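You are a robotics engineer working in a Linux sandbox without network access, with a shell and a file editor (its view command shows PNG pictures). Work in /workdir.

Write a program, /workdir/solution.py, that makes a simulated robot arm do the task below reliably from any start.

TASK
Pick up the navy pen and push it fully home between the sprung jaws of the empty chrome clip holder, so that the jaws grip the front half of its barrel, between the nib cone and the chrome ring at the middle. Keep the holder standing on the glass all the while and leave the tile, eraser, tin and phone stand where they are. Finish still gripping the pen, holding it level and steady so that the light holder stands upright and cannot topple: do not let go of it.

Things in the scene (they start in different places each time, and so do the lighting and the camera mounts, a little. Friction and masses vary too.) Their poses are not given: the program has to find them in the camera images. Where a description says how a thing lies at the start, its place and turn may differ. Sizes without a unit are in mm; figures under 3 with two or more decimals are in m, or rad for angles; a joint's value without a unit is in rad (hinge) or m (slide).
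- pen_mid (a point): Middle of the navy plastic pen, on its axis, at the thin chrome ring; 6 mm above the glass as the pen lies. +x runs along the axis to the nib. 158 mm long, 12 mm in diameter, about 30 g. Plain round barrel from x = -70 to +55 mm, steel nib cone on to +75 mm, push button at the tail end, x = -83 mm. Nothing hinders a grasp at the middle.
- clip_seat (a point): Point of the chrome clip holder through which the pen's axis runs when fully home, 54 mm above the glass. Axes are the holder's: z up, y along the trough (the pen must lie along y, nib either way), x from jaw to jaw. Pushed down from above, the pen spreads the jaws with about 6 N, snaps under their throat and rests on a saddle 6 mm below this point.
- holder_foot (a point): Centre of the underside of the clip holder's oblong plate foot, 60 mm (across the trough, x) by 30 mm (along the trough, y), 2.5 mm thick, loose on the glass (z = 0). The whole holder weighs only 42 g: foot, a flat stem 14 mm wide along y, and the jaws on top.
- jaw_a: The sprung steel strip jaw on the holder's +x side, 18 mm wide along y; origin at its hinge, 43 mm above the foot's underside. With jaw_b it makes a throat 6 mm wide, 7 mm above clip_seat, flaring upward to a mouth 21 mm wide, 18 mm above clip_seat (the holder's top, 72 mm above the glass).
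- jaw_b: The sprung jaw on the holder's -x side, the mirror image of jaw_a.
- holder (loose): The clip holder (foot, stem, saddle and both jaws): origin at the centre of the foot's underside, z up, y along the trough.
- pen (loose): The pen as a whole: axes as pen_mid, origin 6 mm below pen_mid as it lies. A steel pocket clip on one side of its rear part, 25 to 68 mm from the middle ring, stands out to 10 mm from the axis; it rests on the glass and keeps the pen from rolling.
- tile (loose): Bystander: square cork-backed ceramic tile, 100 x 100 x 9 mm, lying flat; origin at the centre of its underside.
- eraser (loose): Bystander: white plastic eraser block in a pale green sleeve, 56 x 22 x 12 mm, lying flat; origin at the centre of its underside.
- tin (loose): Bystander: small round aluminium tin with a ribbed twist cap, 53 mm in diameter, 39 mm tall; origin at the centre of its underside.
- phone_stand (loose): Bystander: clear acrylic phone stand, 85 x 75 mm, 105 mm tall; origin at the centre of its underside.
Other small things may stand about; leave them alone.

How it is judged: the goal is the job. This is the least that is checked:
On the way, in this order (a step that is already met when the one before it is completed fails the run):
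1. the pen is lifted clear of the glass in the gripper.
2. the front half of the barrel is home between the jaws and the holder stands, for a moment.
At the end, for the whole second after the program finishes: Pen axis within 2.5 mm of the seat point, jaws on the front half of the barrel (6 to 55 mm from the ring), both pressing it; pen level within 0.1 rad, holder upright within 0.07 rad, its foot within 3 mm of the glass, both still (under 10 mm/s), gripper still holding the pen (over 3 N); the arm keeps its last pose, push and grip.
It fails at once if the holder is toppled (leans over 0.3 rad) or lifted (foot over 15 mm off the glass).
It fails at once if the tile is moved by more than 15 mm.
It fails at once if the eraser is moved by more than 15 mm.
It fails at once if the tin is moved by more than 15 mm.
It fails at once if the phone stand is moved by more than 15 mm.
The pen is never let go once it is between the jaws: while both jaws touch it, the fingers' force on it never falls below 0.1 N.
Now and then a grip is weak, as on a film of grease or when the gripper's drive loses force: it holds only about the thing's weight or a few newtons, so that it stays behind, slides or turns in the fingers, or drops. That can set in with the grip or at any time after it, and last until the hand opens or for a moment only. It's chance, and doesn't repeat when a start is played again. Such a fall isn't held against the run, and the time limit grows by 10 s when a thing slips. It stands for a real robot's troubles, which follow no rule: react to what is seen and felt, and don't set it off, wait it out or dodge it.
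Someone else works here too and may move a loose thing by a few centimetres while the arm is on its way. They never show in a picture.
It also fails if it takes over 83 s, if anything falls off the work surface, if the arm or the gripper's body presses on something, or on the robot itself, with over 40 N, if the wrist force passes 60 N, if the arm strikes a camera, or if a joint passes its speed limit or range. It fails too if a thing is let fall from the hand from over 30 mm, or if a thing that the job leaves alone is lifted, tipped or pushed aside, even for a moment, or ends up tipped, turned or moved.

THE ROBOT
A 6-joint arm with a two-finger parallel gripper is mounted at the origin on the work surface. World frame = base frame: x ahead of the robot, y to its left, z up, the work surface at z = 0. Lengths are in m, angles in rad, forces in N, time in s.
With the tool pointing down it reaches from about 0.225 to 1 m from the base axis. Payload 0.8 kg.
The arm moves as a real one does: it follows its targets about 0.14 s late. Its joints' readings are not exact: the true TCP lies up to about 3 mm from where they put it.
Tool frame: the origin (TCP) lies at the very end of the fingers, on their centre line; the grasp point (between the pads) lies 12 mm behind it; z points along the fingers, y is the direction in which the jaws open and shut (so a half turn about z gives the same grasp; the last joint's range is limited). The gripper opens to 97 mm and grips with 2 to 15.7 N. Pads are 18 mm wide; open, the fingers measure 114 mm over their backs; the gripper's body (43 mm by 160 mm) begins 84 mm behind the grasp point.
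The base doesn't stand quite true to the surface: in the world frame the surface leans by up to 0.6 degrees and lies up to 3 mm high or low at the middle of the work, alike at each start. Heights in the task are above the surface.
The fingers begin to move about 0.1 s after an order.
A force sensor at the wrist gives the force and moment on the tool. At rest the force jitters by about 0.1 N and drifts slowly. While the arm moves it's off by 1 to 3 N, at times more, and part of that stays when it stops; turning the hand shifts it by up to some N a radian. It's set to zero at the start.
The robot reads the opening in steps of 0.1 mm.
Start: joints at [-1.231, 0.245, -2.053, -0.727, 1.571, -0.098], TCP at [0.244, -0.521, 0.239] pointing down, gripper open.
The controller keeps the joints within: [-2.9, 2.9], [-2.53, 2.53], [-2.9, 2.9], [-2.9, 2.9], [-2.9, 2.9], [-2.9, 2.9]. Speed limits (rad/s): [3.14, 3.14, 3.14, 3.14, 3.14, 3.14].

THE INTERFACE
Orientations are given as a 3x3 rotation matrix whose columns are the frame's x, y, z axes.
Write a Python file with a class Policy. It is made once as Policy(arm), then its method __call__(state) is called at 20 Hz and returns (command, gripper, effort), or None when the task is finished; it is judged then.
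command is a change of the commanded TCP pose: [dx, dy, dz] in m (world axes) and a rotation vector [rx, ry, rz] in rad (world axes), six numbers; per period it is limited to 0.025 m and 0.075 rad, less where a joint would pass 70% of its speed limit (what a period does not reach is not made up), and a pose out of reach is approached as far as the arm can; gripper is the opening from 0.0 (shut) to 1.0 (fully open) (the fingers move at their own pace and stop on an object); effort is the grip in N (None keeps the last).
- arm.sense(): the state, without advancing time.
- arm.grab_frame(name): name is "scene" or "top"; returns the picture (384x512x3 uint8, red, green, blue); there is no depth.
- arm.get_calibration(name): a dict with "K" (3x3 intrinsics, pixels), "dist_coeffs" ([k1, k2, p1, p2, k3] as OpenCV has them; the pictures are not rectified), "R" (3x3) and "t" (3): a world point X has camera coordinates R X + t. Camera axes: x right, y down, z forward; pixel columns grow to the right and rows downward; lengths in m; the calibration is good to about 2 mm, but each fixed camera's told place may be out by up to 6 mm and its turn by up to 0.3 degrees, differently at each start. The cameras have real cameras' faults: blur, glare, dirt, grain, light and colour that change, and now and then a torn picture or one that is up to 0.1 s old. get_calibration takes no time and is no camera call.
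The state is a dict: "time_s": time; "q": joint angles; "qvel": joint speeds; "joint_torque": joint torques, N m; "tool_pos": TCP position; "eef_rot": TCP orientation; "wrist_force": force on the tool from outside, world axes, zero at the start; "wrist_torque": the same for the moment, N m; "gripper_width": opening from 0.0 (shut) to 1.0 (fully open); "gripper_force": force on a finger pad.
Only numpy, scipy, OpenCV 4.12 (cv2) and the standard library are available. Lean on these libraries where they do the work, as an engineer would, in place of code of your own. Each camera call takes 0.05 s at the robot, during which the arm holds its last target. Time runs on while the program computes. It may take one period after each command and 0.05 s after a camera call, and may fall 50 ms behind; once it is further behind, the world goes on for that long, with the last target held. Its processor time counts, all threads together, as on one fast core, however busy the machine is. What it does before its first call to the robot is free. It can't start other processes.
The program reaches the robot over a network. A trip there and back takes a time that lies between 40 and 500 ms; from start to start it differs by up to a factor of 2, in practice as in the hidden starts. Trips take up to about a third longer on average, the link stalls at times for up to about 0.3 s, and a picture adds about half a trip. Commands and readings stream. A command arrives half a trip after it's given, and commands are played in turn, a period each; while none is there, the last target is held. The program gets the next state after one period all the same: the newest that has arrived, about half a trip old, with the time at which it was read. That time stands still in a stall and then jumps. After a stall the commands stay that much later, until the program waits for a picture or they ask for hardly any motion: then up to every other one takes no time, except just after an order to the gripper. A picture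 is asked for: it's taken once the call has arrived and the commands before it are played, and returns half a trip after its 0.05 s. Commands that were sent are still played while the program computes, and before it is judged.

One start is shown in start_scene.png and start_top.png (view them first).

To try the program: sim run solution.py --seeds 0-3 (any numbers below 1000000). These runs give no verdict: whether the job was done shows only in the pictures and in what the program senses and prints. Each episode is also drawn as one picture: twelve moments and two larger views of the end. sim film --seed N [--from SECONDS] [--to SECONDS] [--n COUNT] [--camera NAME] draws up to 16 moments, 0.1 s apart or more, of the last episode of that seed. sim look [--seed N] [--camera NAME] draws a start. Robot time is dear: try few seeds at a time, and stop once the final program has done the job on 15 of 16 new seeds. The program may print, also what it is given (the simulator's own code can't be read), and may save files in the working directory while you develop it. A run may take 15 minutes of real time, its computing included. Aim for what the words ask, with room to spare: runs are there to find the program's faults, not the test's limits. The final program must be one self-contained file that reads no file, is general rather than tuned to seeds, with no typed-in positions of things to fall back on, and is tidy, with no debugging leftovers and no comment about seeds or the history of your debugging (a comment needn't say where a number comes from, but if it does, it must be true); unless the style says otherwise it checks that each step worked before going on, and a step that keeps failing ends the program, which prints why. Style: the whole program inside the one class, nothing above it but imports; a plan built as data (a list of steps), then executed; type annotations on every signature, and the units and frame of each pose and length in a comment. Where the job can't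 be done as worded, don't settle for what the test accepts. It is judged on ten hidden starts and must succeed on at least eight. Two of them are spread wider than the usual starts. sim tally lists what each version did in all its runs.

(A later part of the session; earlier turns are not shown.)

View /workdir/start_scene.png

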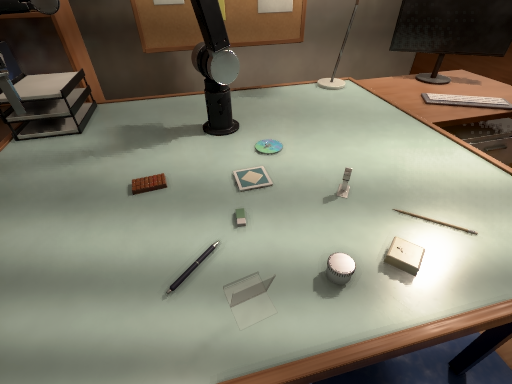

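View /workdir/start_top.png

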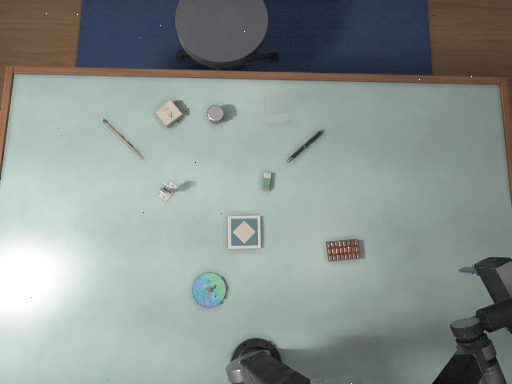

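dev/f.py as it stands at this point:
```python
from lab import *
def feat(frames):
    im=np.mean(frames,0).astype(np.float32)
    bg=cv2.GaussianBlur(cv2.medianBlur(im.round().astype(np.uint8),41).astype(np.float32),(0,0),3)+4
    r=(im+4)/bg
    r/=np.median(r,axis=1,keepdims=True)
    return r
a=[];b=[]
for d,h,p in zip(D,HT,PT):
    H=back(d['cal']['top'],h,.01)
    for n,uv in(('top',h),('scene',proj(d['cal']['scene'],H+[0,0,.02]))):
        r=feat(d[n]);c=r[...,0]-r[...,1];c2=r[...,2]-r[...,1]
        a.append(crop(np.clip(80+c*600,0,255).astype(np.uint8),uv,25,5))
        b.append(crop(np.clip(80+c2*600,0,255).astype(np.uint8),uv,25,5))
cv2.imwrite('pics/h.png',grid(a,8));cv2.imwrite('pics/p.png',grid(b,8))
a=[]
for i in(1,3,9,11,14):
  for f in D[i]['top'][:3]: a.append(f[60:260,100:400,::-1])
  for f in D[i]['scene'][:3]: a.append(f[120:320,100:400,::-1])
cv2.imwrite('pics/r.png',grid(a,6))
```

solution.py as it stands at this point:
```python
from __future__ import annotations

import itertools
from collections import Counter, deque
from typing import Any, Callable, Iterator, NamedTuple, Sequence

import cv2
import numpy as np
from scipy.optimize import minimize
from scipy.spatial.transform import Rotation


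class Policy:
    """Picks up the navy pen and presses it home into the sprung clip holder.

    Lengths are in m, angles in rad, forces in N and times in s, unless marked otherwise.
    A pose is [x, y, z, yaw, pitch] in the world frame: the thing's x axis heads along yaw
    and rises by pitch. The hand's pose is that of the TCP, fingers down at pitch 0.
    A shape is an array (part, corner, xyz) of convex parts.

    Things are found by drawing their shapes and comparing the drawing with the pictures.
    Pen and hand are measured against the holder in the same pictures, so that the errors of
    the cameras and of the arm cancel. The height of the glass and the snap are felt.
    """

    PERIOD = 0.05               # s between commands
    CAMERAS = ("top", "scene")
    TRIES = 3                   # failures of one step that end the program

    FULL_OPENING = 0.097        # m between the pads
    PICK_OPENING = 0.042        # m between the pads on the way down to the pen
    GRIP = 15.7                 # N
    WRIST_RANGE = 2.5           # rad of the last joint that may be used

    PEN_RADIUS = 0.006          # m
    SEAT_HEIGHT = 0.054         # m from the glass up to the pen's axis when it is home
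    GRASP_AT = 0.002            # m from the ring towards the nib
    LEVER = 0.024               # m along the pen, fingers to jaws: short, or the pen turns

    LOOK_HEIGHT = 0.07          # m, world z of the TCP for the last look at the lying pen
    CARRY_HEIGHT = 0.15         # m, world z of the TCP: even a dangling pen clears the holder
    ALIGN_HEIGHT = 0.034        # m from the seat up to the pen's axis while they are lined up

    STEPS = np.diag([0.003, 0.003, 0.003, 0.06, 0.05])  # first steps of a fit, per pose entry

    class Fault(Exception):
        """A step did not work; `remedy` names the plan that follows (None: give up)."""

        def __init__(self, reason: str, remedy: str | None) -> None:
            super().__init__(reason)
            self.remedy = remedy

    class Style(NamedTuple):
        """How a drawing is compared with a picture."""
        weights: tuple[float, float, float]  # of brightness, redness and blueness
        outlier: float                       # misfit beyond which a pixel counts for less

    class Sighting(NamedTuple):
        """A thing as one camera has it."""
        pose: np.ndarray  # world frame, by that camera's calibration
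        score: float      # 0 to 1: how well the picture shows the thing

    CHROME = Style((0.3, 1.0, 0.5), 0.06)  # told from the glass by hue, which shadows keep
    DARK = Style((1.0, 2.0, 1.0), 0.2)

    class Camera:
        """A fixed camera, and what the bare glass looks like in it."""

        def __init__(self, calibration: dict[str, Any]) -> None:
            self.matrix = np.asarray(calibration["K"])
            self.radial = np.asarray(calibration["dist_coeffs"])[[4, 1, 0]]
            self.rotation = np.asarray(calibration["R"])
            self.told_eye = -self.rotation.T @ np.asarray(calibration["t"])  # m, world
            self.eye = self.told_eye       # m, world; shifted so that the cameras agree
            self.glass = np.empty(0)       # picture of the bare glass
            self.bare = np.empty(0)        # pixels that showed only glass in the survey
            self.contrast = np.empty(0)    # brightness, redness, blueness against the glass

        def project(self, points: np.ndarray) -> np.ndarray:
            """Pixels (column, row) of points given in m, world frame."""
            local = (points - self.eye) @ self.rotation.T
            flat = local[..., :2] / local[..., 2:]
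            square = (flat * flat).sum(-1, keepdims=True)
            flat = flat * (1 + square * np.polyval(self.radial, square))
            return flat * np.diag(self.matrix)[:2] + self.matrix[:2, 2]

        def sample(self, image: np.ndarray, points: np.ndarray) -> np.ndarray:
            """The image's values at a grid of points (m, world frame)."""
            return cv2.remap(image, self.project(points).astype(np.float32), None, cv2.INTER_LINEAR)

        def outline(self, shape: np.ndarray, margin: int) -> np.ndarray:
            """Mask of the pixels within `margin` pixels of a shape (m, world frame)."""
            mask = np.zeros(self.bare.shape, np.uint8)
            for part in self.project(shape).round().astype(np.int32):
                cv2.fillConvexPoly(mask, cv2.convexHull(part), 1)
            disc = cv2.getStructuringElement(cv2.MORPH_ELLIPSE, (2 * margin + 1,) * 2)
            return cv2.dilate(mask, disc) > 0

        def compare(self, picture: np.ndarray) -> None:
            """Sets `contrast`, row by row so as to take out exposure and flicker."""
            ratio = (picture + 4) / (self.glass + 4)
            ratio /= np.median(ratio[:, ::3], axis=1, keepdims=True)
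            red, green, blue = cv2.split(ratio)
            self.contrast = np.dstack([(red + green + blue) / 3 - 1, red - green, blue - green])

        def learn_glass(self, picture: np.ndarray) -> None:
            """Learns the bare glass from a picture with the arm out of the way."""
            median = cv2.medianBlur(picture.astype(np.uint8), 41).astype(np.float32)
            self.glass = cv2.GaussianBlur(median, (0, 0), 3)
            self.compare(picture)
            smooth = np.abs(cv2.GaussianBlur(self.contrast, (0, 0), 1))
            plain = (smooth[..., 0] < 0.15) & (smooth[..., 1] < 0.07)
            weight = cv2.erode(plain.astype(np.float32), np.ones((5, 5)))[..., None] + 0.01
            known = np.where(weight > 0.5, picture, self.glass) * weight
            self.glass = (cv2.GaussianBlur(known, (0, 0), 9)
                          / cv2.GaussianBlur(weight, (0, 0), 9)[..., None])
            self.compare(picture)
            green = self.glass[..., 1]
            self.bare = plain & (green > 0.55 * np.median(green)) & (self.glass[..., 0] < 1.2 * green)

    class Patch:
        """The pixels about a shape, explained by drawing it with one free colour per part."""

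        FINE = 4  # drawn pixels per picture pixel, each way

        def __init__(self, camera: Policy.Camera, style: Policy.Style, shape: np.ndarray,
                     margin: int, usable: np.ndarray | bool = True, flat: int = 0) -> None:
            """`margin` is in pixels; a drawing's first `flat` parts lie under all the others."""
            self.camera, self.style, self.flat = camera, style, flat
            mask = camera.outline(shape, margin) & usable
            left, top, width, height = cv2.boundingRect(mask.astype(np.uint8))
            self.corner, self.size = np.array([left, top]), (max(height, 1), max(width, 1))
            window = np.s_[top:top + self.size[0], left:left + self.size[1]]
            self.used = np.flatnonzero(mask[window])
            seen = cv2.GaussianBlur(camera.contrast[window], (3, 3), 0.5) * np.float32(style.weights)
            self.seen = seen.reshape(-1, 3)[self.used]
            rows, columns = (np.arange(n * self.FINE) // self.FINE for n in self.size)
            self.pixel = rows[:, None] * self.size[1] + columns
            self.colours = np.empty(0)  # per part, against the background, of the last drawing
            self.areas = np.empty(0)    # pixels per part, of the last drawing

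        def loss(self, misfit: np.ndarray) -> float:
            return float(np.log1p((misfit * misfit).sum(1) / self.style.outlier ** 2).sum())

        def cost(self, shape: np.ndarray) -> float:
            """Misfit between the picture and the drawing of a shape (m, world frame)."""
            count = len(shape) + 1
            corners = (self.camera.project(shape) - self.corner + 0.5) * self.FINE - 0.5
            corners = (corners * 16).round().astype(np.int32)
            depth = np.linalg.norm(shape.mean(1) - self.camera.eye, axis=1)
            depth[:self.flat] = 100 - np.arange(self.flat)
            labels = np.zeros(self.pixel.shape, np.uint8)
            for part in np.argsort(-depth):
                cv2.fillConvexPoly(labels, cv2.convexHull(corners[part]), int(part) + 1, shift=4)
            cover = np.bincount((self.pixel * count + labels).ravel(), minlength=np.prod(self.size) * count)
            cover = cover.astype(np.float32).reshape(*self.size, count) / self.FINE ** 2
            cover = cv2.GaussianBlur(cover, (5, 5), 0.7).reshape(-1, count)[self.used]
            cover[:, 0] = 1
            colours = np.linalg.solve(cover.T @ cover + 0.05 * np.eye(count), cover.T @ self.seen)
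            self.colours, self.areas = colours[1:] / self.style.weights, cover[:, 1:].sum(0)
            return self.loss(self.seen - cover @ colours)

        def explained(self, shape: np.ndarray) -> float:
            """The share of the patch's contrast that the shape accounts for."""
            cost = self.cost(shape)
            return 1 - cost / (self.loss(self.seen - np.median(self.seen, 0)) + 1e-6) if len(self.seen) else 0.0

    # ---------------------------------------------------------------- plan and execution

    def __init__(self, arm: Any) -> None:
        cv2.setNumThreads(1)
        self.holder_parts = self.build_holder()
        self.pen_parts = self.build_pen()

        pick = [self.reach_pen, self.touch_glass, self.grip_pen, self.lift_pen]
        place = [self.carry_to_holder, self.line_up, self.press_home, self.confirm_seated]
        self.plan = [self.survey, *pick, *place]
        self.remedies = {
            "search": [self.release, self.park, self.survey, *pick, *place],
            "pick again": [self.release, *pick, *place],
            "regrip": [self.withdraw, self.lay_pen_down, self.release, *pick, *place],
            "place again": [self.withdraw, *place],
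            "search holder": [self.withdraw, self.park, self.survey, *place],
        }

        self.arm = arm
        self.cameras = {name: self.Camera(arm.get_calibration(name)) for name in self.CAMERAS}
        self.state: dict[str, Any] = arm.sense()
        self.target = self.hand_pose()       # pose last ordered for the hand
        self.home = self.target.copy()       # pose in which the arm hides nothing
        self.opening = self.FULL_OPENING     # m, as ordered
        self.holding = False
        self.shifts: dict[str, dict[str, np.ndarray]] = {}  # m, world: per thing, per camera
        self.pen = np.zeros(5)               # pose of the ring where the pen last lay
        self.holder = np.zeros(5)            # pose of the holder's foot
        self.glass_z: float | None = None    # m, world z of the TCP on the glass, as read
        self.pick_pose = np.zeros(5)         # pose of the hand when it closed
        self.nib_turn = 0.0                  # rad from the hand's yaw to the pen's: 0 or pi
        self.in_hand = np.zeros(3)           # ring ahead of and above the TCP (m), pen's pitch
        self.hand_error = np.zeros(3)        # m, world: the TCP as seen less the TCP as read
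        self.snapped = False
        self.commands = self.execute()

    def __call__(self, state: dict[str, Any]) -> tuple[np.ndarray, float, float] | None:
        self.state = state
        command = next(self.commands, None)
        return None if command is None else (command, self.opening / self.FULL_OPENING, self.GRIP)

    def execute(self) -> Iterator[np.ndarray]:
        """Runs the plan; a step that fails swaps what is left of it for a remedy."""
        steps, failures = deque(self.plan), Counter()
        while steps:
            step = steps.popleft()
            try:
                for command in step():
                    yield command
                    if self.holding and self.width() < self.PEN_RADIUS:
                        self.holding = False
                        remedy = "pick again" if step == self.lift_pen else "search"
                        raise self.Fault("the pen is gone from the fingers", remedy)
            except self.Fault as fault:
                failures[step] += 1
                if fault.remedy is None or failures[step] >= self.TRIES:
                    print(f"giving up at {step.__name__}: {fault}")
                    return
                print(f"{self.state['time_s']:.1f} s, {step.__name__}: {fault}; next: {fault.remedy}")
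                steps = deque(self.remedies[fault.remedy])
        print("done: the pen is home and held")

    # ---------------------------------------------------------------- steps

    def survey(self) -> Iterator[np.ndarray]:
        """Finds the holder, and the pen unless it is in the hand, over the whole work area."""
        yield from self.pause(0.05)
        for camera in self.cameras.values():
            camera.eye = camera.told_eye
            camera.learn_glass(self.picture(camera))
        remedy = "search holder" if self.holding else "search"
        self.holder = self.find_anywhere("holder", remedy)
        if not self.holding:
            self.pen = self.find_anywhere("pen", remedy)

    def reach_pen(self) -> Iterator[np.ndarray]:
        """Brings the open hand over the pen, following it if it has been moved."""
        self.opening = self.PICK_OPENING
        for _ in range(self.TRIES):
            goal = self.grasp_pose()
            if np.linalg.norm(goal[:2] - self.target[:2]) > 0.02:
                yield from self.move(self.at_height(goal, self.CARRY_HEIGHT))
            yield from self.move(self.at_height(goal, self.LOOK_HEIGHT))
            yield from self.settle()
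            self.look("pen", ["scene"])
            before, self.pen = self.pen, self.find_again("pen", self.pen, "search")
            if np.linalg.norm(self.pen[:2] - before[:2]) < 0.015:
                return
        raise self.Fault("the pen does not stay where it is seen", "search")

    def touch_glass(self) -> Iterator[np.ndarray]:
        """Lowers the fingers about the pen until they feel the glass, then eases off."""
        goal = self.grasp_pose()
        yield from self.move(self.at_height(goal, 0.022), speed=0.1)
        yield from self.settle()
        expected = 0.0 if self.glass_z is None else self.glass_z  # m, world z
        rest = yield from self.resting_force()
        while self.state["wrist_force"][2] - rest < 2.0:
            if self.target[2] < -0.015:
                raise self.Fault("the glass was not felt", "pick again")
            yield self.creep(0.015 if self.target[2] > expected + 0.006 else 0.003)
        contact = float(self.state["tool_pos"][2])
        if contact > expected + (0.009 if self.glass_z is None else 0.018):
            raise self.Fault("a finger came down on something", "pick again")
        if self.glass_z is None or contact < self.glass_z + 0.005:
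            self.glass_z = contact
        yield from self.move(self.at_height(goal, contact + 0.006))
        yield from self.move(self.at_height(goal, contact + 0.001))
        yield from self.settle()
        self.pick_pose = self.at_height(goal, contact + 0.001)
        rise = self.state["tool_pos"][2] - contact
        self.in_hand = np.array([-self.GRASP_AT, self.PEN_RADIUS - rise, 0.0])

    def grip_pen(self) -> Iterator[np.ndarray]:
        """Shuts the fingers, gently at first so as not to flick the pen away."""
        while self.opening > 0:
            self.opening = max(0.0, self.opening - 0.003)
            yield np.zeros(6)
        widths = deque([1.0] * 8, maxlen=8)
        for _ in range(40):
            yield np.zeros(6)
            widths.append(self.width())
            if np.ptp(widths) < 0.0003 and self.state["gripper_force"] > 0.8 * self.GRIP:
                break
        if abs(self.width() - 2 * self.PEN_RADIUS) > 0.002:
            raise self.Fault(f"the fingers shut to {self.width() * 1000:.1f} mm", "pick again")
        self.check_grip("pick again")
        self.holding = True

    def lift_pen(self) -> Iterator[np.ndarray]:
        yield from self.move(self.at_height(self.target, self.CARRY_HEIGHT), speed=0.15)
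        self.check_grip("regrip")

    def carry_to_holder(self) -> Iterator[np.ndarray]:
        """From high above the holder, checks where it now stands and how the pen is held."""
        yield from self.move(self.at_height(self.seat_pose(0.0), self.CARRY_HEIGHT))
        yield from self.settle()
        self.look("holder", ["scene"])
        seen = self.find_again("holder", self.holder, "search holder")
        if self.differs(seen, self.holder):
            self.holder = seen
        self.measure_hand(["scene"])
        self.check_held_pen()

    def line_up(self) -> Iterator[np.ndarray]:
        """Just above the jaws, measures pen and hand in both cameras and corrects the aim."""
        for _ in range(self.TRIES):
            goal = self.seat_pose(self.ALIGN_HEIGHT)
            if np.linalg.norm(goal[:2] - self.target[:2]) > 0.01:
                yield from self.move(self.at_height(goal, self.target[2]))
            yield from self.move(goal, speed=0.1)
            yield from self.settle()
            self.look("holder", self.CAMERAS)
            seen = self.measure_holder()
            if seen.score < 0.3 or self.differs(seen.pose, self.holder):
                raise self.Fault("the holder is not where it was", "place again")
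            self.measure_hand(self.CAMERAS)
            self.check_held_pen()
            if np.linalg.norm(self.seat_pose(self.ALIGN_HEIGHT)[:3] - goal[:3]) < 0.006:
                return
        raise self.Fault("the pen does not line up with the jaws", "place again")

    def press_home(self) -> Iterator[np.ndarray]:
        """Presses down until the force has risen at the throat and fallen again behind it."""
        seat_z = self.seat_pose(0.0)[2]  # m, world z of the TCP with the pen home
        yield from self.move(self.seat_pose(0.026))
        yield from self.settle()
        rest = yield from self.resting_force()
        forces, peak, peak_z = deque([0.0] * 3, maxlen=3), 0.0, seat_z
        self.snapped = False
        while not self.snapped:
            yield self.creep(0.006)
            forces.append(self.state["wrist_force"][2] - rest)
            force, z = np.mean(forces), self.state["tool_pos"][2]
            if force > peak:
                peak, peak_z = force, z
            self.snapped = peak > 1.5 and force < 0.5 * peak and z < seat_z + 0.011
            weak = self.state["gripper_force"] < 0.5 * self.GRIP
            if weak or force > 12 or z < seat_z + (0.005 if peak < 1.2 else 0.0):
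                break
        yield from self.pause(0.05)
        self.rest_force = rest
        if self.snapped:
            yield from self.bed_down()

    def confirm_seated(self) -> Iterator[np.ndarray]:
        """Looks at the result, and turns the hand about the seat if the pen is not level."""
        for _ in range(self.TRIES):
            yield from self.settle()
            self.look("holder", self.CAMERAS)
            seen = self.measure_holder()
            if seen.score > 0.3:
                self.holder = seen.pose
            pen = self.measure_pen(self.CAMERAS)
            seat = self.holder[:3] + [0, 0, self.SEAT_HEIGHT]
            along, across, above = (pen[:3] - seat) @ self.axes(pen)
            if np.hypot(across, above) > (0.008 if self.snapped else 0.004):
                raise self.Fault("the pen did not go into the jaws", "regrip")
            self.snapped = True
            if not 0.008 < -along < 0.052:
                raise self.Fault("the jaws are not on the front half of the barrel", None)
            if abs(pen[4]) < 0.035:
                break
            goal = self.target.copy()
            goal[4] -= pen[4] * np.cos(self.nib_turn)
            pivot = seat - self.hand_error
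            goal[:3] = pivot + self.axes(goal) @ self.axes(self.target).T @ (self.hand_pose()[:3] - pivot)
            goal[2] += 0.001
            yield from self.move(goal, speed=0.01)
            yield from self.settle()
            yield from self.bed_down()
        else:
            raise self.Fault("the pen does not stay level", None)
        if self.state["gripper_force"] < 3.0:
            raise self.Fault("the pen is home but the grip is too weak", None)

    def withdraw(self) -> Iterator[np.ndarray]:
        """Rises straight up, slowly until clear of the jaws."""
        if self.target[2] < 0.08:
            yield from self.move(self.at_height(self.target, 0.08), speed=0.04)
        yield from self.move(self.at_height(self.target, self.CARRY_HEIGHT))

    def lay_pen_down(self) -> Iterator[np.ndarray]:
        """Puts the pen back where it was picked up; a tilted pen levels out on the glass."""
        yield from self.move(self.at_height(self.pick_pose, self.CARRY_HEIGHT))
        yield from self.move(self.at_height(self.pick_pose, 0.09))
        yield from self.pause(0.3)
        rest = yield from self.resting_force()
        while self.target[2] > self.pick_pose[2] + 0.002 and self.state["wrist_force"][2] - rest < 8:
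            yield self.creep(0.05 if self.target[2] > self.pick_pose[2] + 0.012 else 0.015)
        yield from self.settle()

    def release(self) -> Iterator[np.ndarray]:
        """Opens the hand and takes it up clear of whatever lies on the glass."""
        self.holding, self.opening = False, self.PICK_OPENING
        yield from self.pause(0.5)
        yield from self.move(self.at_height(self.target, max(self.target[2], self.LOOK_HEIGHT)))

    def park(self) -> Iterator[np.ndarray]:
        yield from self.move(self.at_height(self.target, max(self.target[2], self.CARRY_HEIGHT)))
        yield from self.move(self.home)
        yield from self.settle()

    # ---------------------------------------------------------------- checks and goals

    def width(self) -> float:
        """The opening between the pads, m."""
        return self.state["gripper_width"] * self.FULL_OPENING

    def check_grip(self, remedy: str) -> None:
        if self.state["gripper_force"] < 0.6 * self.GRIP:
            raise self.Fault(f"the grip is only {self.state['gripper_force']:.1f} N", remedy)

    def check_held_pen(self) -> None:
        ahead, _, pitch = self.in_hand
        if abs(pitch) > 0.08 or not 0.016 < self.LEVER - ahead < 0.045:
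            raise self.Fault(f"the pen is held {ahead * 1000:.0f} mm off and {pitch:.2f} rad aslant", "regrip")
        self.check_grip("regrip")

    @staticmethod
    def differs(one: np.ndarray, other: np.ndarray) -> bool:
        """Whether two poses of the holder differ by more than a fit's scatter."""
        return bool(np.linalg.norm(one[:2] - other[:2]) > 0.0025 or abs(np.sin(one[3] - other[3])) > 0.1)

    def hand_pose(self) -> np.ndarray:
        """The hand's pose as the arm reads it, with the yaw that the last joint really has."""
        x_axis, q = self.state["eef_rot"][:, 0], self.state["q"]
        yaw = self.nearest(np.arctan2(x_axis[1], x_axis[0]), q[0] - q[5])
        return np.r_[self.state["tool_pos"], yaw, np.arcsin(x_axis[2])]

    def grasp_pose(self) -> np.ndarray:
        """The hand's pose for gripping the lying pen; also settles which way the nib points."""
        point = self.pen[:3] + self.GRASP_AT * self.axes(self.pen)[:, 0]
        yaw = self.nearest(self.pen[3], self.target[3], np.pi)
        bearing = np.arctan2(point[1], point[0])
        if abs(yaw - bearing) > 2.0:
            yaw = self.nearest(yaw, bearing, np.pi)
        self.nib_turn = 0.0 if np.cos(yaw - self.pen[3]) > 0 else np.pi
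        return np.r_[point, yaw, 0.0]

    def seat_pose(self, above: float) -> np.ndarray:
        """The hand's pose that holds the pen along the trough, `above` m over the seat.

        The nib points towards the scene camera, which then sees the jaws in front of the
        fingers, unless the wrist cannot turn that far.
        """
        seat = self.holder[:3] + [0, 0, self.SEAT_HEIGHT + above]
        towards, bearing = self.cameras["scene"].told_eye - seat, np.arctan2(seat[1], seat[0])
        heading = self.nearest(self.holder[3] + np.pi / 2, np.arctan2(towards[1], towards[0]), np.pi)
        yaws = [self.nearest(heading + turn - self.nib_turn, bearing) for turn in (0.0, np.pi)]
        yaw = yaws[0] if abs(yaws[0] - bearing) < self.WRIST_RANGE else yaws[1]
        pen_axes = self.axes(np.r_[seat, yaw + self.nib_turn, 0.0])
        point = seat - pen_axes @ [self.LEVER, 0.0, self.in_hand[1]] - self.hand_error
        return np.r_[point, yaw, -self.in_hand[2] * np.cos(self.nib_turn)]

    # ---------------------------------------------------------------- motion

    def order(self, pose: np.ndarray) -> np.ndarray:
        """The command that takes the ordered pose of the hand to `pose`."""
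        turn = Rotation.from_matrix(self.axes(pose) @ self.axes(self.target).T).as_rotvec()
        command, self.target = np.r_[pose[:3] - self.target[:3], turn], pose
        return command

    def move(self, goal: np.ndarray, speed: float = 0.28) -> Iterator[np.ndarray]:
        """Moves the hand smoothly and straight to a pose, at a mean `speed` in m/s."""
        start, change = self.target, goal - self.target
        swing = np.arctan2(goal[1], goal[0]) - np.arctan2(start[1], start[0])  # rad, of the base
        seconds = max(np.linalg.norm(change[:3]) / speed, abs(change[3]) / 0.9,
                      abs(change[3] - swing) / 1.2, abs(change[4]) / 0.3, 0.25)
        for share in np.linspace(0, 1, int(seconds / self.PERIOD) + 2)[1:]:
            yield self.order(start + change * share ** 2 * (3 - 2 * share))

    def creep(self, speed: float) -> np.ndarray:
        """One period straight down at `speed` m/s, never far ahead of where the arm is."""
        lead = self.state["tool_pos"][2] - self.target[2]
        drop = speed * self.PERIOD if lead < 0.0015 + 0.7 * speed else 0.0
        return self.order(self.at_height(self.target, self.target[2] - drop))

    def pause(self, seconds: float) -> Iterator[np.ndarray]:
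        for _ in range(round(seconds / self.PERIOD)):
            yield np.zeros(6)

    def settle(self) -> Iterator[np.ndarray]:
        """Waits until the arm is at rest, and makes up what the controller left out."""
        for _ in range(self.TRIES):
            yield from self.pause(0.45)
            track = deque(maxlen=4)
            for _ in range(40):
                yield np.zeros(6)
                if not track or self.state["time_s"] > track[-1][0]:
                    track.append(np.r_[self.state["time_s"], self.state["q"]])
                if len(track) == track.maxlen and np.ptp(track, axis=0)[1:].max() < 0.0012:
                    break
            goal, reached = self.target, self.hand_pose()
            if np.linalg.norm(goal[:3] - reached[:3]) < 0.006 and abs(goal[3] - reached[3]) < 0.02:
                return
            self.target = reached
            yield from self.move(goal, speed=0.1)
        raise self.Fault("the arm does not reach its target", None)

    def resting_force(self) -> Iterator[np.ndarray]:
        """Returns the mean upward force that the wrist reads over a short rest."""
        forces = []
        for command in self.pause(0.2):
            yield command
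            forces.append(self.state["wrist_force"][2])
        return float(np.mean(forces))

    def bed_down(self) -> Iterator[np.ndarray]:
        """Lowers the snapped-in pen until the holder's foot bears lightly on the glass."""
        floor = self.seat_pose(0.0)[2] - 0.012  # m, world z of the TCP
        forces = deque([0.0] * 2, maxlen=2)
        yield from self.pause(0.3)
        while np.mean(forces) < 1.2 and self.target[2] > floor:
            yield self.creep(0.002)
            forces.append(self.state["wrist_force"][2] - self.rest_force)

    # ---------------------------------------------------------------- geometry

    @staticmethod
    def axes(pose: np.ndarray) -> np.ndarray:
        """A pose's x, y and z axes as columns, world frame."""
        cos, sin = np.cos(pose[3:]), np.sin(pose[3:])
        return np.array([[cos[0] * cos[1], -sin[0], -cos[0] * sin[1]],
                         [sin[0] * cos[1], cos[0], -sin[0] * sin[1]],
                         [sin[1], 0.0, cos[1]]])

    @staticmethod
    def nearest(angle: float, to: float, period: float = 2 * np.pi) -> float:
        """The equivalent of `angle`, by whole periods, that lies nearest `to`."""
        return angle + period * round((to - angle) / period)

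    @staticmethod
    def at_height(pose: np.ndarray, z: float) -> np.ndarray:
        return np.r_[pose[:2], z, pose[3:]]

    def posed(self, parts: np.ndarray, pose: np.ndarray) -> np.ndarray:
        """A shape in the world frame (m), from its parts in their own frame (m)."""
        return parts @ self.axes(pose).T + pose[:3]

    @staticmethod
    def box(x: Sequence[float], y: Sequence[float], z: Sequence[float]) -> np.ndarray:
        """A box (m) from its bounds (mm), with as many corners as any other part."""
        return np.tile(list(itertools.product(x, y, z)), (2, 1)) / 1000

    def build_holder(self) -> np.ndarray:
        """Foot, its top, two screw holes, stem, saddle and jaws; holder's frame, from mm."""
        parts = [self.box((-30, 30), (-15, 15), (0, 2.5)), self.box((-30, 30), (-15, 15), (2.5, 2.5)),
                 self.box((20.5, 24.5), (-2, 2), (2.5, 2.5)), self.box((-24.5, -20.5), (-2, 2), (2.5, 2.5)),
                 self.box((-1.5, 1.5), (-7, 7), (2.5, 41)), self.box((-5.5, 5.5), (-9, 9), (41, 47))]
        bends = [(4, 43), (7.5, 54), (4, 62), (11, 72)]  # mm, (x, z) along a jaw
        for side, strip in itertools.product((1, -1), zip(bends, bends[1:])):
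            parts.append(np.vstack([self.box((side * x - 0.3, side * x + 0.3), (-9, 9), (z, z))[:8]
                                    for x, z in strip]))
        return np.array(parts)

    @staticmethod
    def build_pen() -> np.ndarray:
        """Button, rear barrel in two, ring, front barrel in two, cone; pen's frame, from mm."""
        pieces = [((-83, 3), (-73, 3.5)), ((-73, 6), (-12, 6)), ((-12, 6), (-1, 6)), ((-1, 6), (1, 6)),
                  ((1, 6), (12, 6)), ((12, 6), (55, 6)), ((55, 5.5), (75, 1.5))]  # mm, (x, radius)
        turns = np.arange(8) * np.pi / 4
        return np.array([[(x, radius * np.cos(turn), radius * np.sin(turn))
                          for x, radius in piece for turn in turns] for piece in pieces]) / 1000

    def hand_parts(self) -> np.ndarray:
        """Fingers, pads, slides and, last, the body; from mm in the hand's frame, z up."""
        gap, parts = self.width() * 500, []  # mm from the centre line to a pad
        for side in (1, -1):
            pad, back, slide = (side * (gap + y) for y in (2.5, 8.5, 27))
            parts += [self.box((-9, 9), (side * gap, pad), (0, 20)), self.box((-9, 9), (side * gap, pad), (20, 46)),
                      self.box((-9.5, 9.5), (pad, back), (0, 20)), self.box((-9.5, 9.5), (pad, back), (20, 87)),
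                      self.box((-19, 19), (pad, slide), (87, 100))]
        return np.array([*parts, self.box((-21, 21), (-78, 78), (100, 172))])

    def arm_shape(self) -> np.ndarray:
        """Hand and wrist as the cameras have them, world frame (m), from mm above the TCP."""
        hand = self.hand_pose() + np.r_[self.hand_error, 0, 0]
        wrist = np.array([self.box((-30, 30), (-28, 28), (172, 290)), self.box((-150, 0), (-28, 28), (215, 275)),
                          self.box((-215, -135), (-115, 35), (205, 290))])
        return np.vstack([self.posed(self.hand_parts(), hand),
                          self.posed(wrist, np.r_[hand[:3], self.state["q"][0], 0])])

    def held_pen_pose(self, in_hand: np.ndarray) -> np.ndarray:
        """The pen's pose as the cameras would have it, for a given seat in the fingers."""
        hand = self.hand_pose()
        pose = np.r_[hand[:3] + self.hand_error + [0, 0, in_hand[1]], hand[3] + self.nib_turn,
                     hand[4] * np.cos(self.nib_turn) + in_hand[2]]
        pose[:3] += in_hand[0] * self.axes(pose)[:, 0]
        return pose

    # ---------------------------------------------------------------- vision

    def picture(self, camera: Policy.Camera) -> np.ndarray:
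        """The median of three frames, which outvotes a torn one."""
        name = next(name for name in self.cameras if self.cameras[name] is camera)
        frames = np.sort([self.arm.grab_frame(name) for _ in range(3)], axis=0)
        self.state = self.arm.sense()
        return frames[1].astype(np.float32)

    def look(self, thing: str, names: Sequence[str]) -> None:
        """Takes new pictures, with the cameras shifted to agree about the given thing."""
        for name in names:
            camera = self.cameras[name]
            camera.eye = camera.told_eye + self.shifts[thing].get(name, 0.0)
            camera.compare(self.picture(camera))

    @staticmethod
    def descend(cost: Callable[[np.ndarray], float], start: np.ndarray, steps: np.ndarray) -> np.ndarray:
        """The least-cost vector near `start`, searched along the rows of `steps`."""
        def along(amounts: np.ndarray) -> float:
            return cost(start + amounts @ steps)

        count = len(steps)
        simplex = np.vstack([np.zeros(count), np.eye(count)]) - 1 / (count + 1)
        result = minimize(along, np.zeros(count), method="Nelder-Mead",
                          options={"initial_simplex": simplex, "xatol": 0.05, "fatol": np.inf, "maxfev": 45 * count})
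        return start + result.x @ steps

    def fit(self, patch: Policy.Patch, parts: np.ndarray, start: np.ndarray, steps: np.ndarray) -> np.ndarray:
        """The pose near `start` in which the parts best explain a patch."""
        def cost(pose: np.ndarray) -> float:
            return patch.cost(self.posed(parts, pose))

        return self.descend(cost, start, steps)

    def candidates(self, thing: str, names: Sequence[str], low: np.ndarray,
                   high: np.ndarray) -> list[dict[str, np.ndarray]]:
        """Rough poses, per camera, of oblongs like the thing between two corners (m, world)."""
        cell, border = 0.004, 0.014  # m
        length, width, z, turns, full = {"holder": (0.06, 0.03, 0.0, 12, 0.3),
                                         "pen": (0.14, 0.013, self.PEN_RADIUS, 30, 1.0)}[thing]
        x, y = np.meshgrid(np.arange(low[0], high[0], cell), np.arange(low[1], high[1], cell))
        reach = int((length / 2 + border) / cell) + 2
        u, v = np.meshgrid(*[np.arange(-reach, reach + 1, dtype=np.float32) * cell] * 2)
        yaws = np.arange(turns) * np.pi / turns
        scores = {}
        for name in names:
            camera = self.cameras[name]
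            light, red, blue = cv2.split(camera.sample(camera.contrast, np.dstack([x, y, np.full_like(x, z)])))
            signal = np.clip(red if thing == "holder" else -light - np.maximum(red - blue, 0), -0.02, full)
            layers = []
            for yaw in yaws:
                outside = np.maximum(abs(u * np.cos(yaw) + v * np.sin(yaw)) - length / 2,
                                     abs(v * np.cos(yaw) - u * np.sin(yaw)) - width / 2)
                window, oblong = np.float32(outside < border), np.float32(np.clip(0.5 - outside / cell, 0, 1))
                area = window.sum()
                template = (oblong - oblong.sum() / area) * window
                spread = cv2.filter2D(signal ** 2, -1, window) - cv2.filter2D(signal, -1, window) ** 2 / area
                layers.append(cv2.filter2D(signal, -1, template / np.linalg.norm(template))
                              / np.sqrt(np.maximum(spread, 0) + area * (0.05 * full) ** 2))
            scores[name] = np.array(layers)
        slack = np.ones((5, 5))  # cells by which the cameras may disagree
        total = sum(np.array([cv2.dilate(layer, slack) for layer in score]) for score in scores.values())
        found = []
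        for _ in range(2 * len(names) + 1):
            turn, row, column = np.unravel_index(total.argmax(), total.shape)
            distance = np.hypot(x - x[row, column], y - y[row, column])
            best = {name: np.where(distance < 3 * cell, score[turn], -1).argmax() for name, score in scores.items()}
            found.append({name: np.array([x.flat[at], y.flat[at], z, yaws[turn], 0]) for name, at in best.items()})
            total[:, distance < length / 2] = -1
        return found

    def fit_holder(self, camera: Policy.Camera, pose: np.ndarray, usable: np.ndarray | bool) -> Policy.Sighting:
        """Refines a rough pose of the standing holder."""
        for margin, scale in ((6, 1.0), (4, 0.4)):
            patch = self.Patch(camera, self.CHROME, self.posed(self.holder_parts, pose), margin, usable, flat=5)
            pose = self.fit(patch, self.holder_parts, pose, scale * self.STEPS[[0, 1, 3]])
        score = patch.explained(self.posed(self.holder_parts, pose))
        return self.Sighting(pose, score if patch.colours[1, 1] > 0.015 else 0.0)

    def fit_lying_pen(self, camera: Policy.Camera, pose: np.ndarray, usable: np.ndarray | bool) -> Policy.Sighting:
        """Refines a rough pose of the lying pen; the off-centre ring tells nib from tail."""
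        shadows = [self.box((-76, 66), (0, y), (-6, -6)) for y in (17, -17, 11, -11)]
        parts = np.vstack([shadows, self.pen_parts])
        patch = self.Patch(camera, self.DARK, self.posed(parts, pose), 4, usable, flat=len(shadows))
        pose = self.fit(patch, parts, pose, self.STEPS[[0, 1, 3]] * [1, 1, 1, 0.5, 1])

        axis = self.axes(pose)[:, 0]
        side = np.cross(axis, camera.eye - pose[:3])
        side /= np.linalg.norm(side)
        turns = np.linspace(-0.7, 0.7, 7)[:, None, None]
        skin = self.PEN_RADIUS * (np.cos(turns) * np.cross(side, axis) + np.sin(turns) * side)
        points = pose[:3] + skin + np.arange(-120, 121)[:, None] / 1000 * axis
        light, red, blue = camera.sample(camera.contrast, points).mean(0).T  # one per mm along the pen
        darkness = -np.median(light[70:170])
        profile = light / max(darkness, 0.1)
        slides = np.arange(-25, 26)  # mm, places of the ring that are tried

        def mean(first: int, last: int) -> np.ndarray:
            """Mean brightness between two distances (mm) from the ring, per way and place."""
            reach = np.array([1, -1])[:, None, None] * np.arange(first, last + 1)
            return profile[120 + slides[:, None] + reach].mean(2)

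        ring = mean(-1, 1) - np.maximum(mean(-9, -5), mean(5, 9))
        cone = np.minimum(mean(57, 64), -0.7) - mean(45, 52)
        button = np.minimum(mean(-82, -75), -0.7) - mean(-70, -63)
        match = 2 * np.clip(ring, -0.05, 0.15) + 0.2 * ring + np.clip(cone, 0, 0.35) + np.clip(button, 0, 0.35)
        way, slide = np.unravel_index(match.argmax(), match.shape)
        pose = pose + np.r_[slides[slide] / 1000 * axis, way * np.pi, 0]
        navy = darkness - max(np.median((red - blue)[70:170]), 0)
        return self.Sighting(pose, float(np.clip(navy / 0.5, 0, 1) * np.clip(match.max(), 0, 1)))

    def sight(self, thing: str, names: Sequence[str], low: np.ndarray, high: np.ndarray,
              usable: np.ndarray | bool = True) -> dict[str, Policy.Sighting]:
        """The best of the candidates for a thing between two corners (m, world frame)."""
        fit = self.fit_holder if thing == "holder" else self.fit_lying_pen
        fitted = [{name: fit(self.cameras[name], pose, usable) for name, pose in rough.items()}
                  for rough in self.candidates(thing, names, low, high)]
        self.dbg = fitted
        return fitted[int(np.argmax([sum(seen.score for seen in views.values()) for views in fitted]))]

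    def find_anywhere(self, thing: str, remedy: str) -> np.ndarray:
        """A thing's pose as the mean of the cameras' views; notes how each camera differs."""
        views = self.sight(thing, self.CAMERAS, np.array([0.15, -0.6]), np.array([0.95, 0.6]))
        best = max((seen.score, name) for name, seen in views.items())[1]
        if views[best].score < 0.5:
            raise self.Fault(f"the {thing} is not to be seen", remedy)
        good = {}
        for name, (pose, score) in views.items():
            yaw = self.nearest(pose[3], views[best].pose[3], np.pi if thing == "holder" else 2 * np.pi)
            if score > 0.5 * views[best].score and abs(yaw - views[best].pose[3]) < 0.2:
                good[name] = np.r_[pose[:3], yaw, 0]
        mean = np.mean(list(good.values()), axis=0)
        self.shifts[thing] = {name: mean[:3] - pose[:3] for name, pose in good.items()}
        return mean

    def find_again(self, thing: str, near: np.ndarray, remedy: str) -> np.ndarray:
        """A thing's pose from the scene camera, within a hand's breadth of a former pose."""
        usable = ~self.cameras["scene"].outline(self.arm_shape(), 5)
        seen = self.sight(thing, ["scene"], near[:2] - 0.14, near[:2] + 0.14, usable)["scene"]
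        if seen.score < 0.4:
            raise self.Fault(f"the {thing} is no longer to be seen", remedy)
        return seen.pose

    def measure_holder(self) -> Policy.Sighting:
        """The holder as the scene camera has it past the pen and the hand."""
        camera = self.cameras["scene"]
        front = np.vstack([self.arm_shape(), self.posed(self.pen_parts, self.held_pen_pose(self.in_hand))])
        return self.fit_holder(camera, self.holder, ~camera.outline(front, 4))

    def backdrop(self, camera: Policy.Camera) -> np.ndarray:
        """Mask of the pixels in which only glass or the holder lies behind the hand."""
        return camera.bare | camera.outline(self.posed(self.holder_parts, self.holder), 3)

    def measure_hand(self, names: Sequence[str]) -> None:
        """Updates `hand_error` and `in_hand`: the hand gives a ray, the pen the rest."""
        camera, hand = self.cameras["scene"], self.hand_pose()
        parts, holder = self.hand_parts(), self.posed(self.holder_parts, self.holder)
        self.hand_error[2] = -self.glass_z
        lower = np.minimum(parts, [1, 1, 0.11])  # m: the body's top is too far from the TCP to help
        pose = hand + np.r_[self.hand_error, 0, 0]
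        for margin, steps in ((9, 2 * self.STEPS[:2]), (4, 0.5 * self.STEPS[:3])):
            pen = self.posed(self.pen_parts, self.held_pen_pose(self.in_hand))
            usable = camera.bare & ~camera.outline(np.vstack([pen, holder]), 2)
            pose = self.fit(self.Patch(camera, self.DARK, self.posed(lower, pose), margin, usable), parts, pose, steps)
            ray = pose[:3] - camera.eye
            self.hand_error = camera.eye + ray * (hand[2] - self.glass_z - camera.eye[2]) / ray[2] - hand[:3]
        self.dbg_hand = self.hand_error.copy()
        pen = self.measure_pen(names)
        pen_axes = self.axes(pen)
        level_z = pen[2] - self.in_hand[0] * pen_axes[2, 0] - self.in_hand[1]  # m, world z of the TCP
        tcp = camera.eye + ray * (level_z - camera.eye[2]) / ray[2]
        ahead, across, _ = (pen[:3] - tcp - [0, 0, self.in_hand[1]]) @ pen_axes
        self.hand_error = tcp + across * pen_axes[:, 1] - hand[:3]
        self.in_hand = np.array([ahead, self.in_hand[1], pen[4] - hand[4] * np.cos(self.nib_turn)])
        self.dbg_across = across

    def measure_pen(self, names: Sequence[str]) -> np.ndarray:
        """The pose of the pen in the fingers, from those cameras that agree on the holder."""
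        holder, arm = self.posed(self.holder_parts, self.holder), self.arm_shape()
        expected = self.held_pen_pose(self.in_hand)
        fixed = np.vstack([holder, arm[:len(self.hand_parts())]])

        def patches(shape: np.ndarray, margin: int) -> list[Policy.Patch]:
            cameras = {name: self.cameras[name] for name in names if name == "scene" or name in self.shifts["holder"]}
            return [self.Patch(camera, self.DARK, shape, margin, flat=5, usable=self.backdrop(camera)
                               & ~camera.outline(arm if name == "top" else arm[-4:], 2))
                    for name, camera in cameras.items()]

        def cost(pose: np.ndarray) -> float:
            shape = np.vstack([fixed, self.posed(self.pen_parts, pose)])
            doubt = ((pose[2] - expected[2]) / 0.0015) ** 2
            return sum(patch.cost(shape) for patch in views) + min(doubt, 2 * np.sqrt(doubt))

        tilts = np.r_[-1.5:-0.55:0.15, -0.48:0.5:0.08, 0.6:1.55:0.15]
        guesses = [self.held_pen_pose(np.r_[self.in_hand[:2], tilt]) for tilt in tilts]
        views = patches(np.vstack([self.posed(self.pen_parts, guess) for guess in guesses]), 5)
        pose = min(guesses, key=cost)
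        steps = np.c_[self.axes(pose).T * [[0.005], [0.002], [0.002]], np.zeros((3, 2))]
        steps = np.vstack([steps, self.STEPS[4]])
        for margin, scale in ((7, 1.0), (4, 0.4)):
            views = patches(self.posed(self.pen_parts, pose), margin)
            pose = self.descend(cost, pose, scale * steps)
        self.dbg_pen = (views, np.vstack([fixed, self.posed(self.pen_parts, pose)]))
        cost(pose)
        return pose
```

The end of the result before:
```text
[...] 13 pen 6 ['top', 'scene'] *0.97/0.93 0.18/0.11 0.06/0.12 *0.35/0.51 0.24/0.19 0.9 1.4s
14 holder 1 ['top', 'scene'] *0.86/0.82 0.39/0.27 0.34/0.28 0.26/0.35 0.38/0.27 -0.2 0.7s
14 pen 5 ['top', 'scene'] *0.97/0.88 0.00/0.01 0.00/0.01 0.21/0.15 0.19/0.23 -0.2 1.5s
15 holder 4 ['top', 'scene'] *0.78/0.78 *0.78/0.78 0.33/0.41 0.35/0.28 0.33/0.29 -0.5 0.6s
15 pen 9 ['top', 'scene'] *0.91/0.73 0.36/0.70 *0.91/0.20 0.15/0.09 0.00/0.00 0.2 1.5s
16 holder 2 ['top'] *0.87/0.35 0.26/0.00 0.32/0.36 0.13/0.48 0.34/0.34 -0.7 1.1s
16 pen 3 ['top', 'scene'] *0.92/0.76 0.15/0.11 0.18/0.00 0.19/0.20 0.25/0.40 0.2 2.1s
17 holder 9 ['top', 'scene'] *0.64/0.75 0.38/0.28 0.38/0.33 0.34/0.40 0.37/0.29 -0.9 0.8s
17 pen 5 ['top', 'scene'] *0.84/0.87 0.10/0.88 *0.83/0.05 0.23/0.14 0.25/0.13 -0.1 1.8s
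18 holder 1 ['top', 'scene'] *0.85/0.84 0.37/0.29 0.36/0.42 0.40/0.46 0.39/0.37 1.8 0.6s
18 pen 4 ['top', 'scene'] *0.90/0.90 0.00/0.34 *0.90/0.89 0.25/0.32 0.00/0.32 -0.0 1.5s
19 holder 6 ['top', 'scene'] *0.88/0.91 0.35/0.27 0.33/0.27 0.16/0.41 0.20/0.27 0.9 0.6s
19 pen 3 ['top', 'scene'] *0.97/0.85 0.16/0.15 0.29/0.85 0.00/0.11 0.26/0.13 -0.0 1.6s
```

```bash
cd /workdir; python3 - <<'E'
s=open('solution.py').read()
s=s.replace('''            cost = self.cost(shape)
            return 1 - cost / (self.loss(self.seen - np.median(self.seen, 0)) + 1e-6) if len(self.seen) else 0.0
''','''            if len(self.seen) < 50:
                return 0.0
            blank = self.loss(self.seen - np.median(self.seen, 0))
            return (blank - self.cost(shape)) / (blank + 5)
''')
s=s.replace("return self.Sighting(pose, score if patch.colours[1, 1] > 0.015 else 0.0)","return self.Sighting(pose, score if score and patch.colours[1, 1] > 0.015 else 0.0)")
s=s.replace("if score > 0.5 * views[best].score and","if score > 0.3 and")
s=s.replace('''        usable = ~self.cameras["scene"].outline(self.arm_shape(), 5)
''','''        camera = self.cameras["scene"]
        usable = ~camera.outline(self.arm_shape(), 5)
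        if thing == "holder":
            usable &= self.backdrop(camera)
''')
s=s.replace("self.holder, ~camera.outline(front, 4))","self.holder, self.backdrop(camera) & ~camera.outline(front, 4))")
s=s.replace("self.holder), 3)","self.holder), 2)")
open('solution.py','w').write(s)
E
cat > dev/wrap.py <<'E'

import pickle as _pk, time as _t, copy as _c
_Base=Policy
_KEYS=('state','target','holding','shifts','pen','holder','glass_z','nib_turn','in_hand','hand_error','snapped','opening')
def _f(v,k=1e3): return np.array2string(np.asarray(v)*k,precision=1,suppress_small=True)
class Policy(_Base):
    def __init__(s,arm):
        s.L=[];s.pics=[];s.tag='';s.ev=[]
        for n in('survey','reach_pen','touch_glass','grip_pen','lift_pen','carry_to_holder','line_up','press_home','confirm_seated','withdraw','lay_pen_down','release','park'):
            def mk(n,f):
                def g():
                    s.tag=n;s.ev.append('%s@%.1f'%(n[:5],s.state['time_s']));yield from f()
                g.__name__=n;return g
            setattr(s,n,mk(n,getattr(s,n)))
        super().__init__(arm);s.id='%d'%(_t.time()*1000%1e8);print('log',s.id)
    def picture(s,cam):
        p=super().picture(cam);n=[k for k in s.cameras if s.cameras[k] is cam][0]
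        s.pics.append((s.tag,n,p.astype(np.uint8),_c.deepcopy({k:getattr(s,k) for k in _KEYS})));return p
    def find_again(s,th,near,r):
        p=super().find_again(th,near,r);print(' again',th,_f((p-near)[:2]),'%.1f'%((p-near)[3]*57.3),['%.2f'%v['scene'].score for v in s.dbg]);return p
    def measure_holder(s):
        r=super().measure_holder();print(' holder',_f((r.pose-s.holder)[:2]@s.axes(s.holder)[:2,:2]),'%.1f deg, %.2f'%((r.pose-s.holder)[3]*57.3,r.score));return r
    def measure_hand(s,n):
        super().measure_hand(n);print(' hand',_f(s.dbg_hand),'->',_f(s.hand_error),'across %.1f'%(s.dbg_across*1e3),'in',_f(s.in_hand),'glass %.1f'%(s.glass_z*1e3))
    def measure_pen(s,n):
        p=super().measure_pen(n)
        if s.tag=='confirm_seated': print(' seated',_f((p[:3]-s.holder[:3]-[0,0,.054])@s.axes(p)),'pitch %.3f'%p[4])
        return p
    def __call__(s,st):
        r=super().__call__(st);s.L.append((s.tag,s.target.copy(),st))
        if r is None:
            print(' '.join(s.ev))
            pr=[(x[2]['tool_pos'][2],x[2]['wrist_force'][2]-s.rest_force) for x in s.L if x[0]=='press_home'] if hasattr(s,'rest_force') else []
            if pr:
                pr=np.array(pr);z0=s.seat_pose(0)[2];k=pr[:,0]>z0+.006
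                print(' peak %.1f N at %.1f; end %.1f N at %.1f; Fxy'%(pr[k,1].max(),(pr[k][pr[k,1].argmax(),0]-z0)*1e3,st['wrist_force'][2]-s.rest_force,(st['tool_pos'][2]-z0)*1e3),_f(st['wrist_force'][:2]-[x for x in s.L if x[0]=='press_home'][25][2]['wrist_force'][:2],1),'grip',st['gripper_force'],'holder',_f(s.holder[:2]),'%.0f'%(s.holder[3]*57.3))
            _pk.dump(dict(log=s.L,pics=s.pics,cal={n:s.arm.get_calibration(n) for n in s.cameras}),open('/workdir/logs/r%s.pk'%s.id,'wb'))
        return r
E
cat > dev/run.sh <<'E'
cd /workdir; cat solution.py dev/wrap.py > dev/logged.py; sim run dev/logged.py --seeds $1 | tee -a logs/all.txt
E
sh dev/run.sh 0-3
```

```text
seed 0: ran (43.8 s, 2.71 s of it while the program computed)
  peaks (forces smoothed over 0.04 s; joint_speed as a share of its limit): {'wrist_N': 24.75, 'joint_speed': 0.3}
  printed:
    log 16287221
     again pen [-0.1  0.1] -0.3 ['0.85', '0.25', '0.17']
     again holder [ 0.2 -0.2] -1.4 ['0.77', '0.77', '0.77']
     hand [-4.9 -6.   1. ] -> [-5.4 -6.1  0.8] across 0.1 in [-6.7  2.  15.1] glass -1.0
     holder [1.3 0.1] -0.3 deg, 0.78
     hand [-3.4 -4.7  1. ] -> [-4.1 -4.8  1. ] across 0.7 in [-6.8  2.  10.5] glass -1.0
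     holder [-0.5 -0.4] 2.1 deg, 0.75
     seated [-31.3  -1.1  -1.2] pitch 0.026
    done: the pen is home and held
    surve@0.0 reach@3.2 touch@10.3 grip_@17.5 lift_@18.9 carry@20.0 line_@24.1 press@29.5 confi@38.4
     peak 4.0 N at 10.1; end 5.9 N at -2.0; Fxy [-0.8  0.1] grip 15.616470080362888 holder [ 579.4 -225.4] 12
seed 1: stopped at 83.00 s: out of time (83.0 s, 2.36 s of it while the program computed)
  peaks (forces smoothed over 0.04 s; joint_speed as a share of its limit): {'wrist_N': 51.28, 'joint_speed': 0.45}
  printed:
    log 16287359
     again pen [-0.3 -0.2] 0.2 ['0.93', '0.93', '0.24']
     again holder [-0.3  0.1] 1.4 ['0.83', '0.83', '0.00']
     hand [-1.4 -0.3 -0. ] -> [-2.5  2.2 -1.3] across 1.1 in [0.1 3.7 9.1] glass 0.0
     holder [-0.1 -0. ] 0.7 deg, 0.86
     hand [-4.2  2.9 -0. ] -> [-4.7  5.2 -1.3] across 1.3 in [ 0.8  3.7 35. ] glass 0.0
     holder [-15.1  -5. ] 12.5 deg, 0.83
     seated [-28.3  13.7   9.7] pitch -0.022
    38.2 s, confirm_seated: the pen did not go into the jaws; next: regrip
     again pen [-6.2  3.6] 0.4 ['0.95', '0.95', '0.13']
     again holder [-3. 11.] -10.2 ['0.85', '0.85', '0.22']
     hand [-2.8  1.5  0. ] -> [-4.5  3.  -1.1] across -0.0 in [ 2.6  3.8 19. ] glass -0.0
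     holder [-0.2 -0.2] -0.2 deg, 0.87
     hand [-3.8  2.3  0. ] -> [-2.   2.1  0.7] across 1.1 in [ -4.2   3.8 -16.3] glass -0.0
seed 2: ran (48.94 s, 1.9 s of it while the program computed)
  peaks (forces smoothed over 0.04 s; joint_speed as a share of its limit): {'wrist_N': 33.29, 'joint_speed': 0.36}; upsets: ['pen was moved 19 mm at 7.1 s']
  printed:
    log 16287378
     again pen [15.4 -8.7] -0.3 ['0.88', '0.89', '0.07']
     again pen [-0.5 -0.7] 0.8 ['0.88', '0.87', '0.34']
     again holder [0.3 0.2] -0.6 ['0.79', '0.78', '0.00']
     hand [ 4.6 -0.5  1.4] -> [3.9 0.1 1.1] across 0.7 in [ 1.   2.4 18.2] glass -1.4
     holder [ 0.3 -0.7] 0.1 deg, 0.79
     hand [ 2.8 -0.3  1.4] -> [2.8 0.4 1.7] across 0.7 in [1.  2.4 7.3] glass -1.4
     holder [-0.6 -0.7] 1.6 deg, 0.64
     seated [-24.    0.1  -0.7] pitch 0.024
    done: the pen is home and held
    surve@0.0 reach@3.2 touch@13.2 grip_@21.1 lift_@22.5 carry@23.5 line_@29.4 press@34.8 confi@43.0
     peak 3.3 N at 11.4; end 6.1 N at -0.5; Fxy [-1. -0.] grip 15.668461918830872 holder [ 637.7 -160.8] 118
seed 3: ran (53.11 s, 2.42 s of it while the program computed)
  peaks (forces smoothed over 0.04 s; joint_speed as a share of its limit): {'wrist_N': 22.33, 'joint_speed': 0.47}; upsets: ['pen was moved 25 mm at 4.2 s']
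  printed:
    log 16287357
     again pen [-15.   20.5] 0.2 ['0.61', '0.01', '0.46']
     again pen [2.4 0.6] -0.4 ['0.81', '0.11', '0.79']
     again holder [-0.1 -0.2] -0.1 ['0.82', '0.82', '0.43']
     hand [ 4.9 -6.8  0.7] -> [ 5.1 -8.3  1.2] across -1.1 in [-3.8  2.6 24.3] glass -0.7
     holder [-0.1 -1. ] 0.0 deg, 0.86
     hand [ 1.1 -4.   0.7] -> [-0.6 -3.6 -0.2] across -0.7 in [-0.8  2.6 24.6] glass -0.7
     holder [ 0.  -0.8] 0.3 deg, 0.85
     hand [ 1.1 -3.9  0.7] -> [-0.5 -4.3  0. ] across -1.3 in [-1.3  2.6 30.3] glass -0.7
     holder [-1.5 -1.4] 5.0 deg, 0.66
     seated [-26.8   1.6  -1.2] pitch 0.035
     holder [0.6 1.7] -0.6 deg, 0.60
     seated [-29.6   1.   -1.8] pitch 0.087
     holder [-0.7  1.7] -0.4 deg, 0.54
     seated [-31.6   0.9  -1.1] pitch 0.100
    giving up at confirm_seated: the pen does not stay level
    surve@0.0 reach@2.0 touch@9.7 grip_@16.8 lift_@18.0 carry@19.0 line_@22.8 press@29.8 confi@38.8
     peak 3.0 N at 9.2; end 9.4 N at -5.3; Fxy [ 1.6 -1.1] grip 16.048379217245383 holder [519.2 293.3] 60
seed 0 drawn, picture: /workdir/pics/film_26_0.png
seed 1 drawn, picture: /workdir/pics/film_26_1.png
seed 2 drawn, picture: /workdir/pics/film_26_2.png
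seed 3 drawn, picture: /workdir/pics/film_26_3.png
4 run
```

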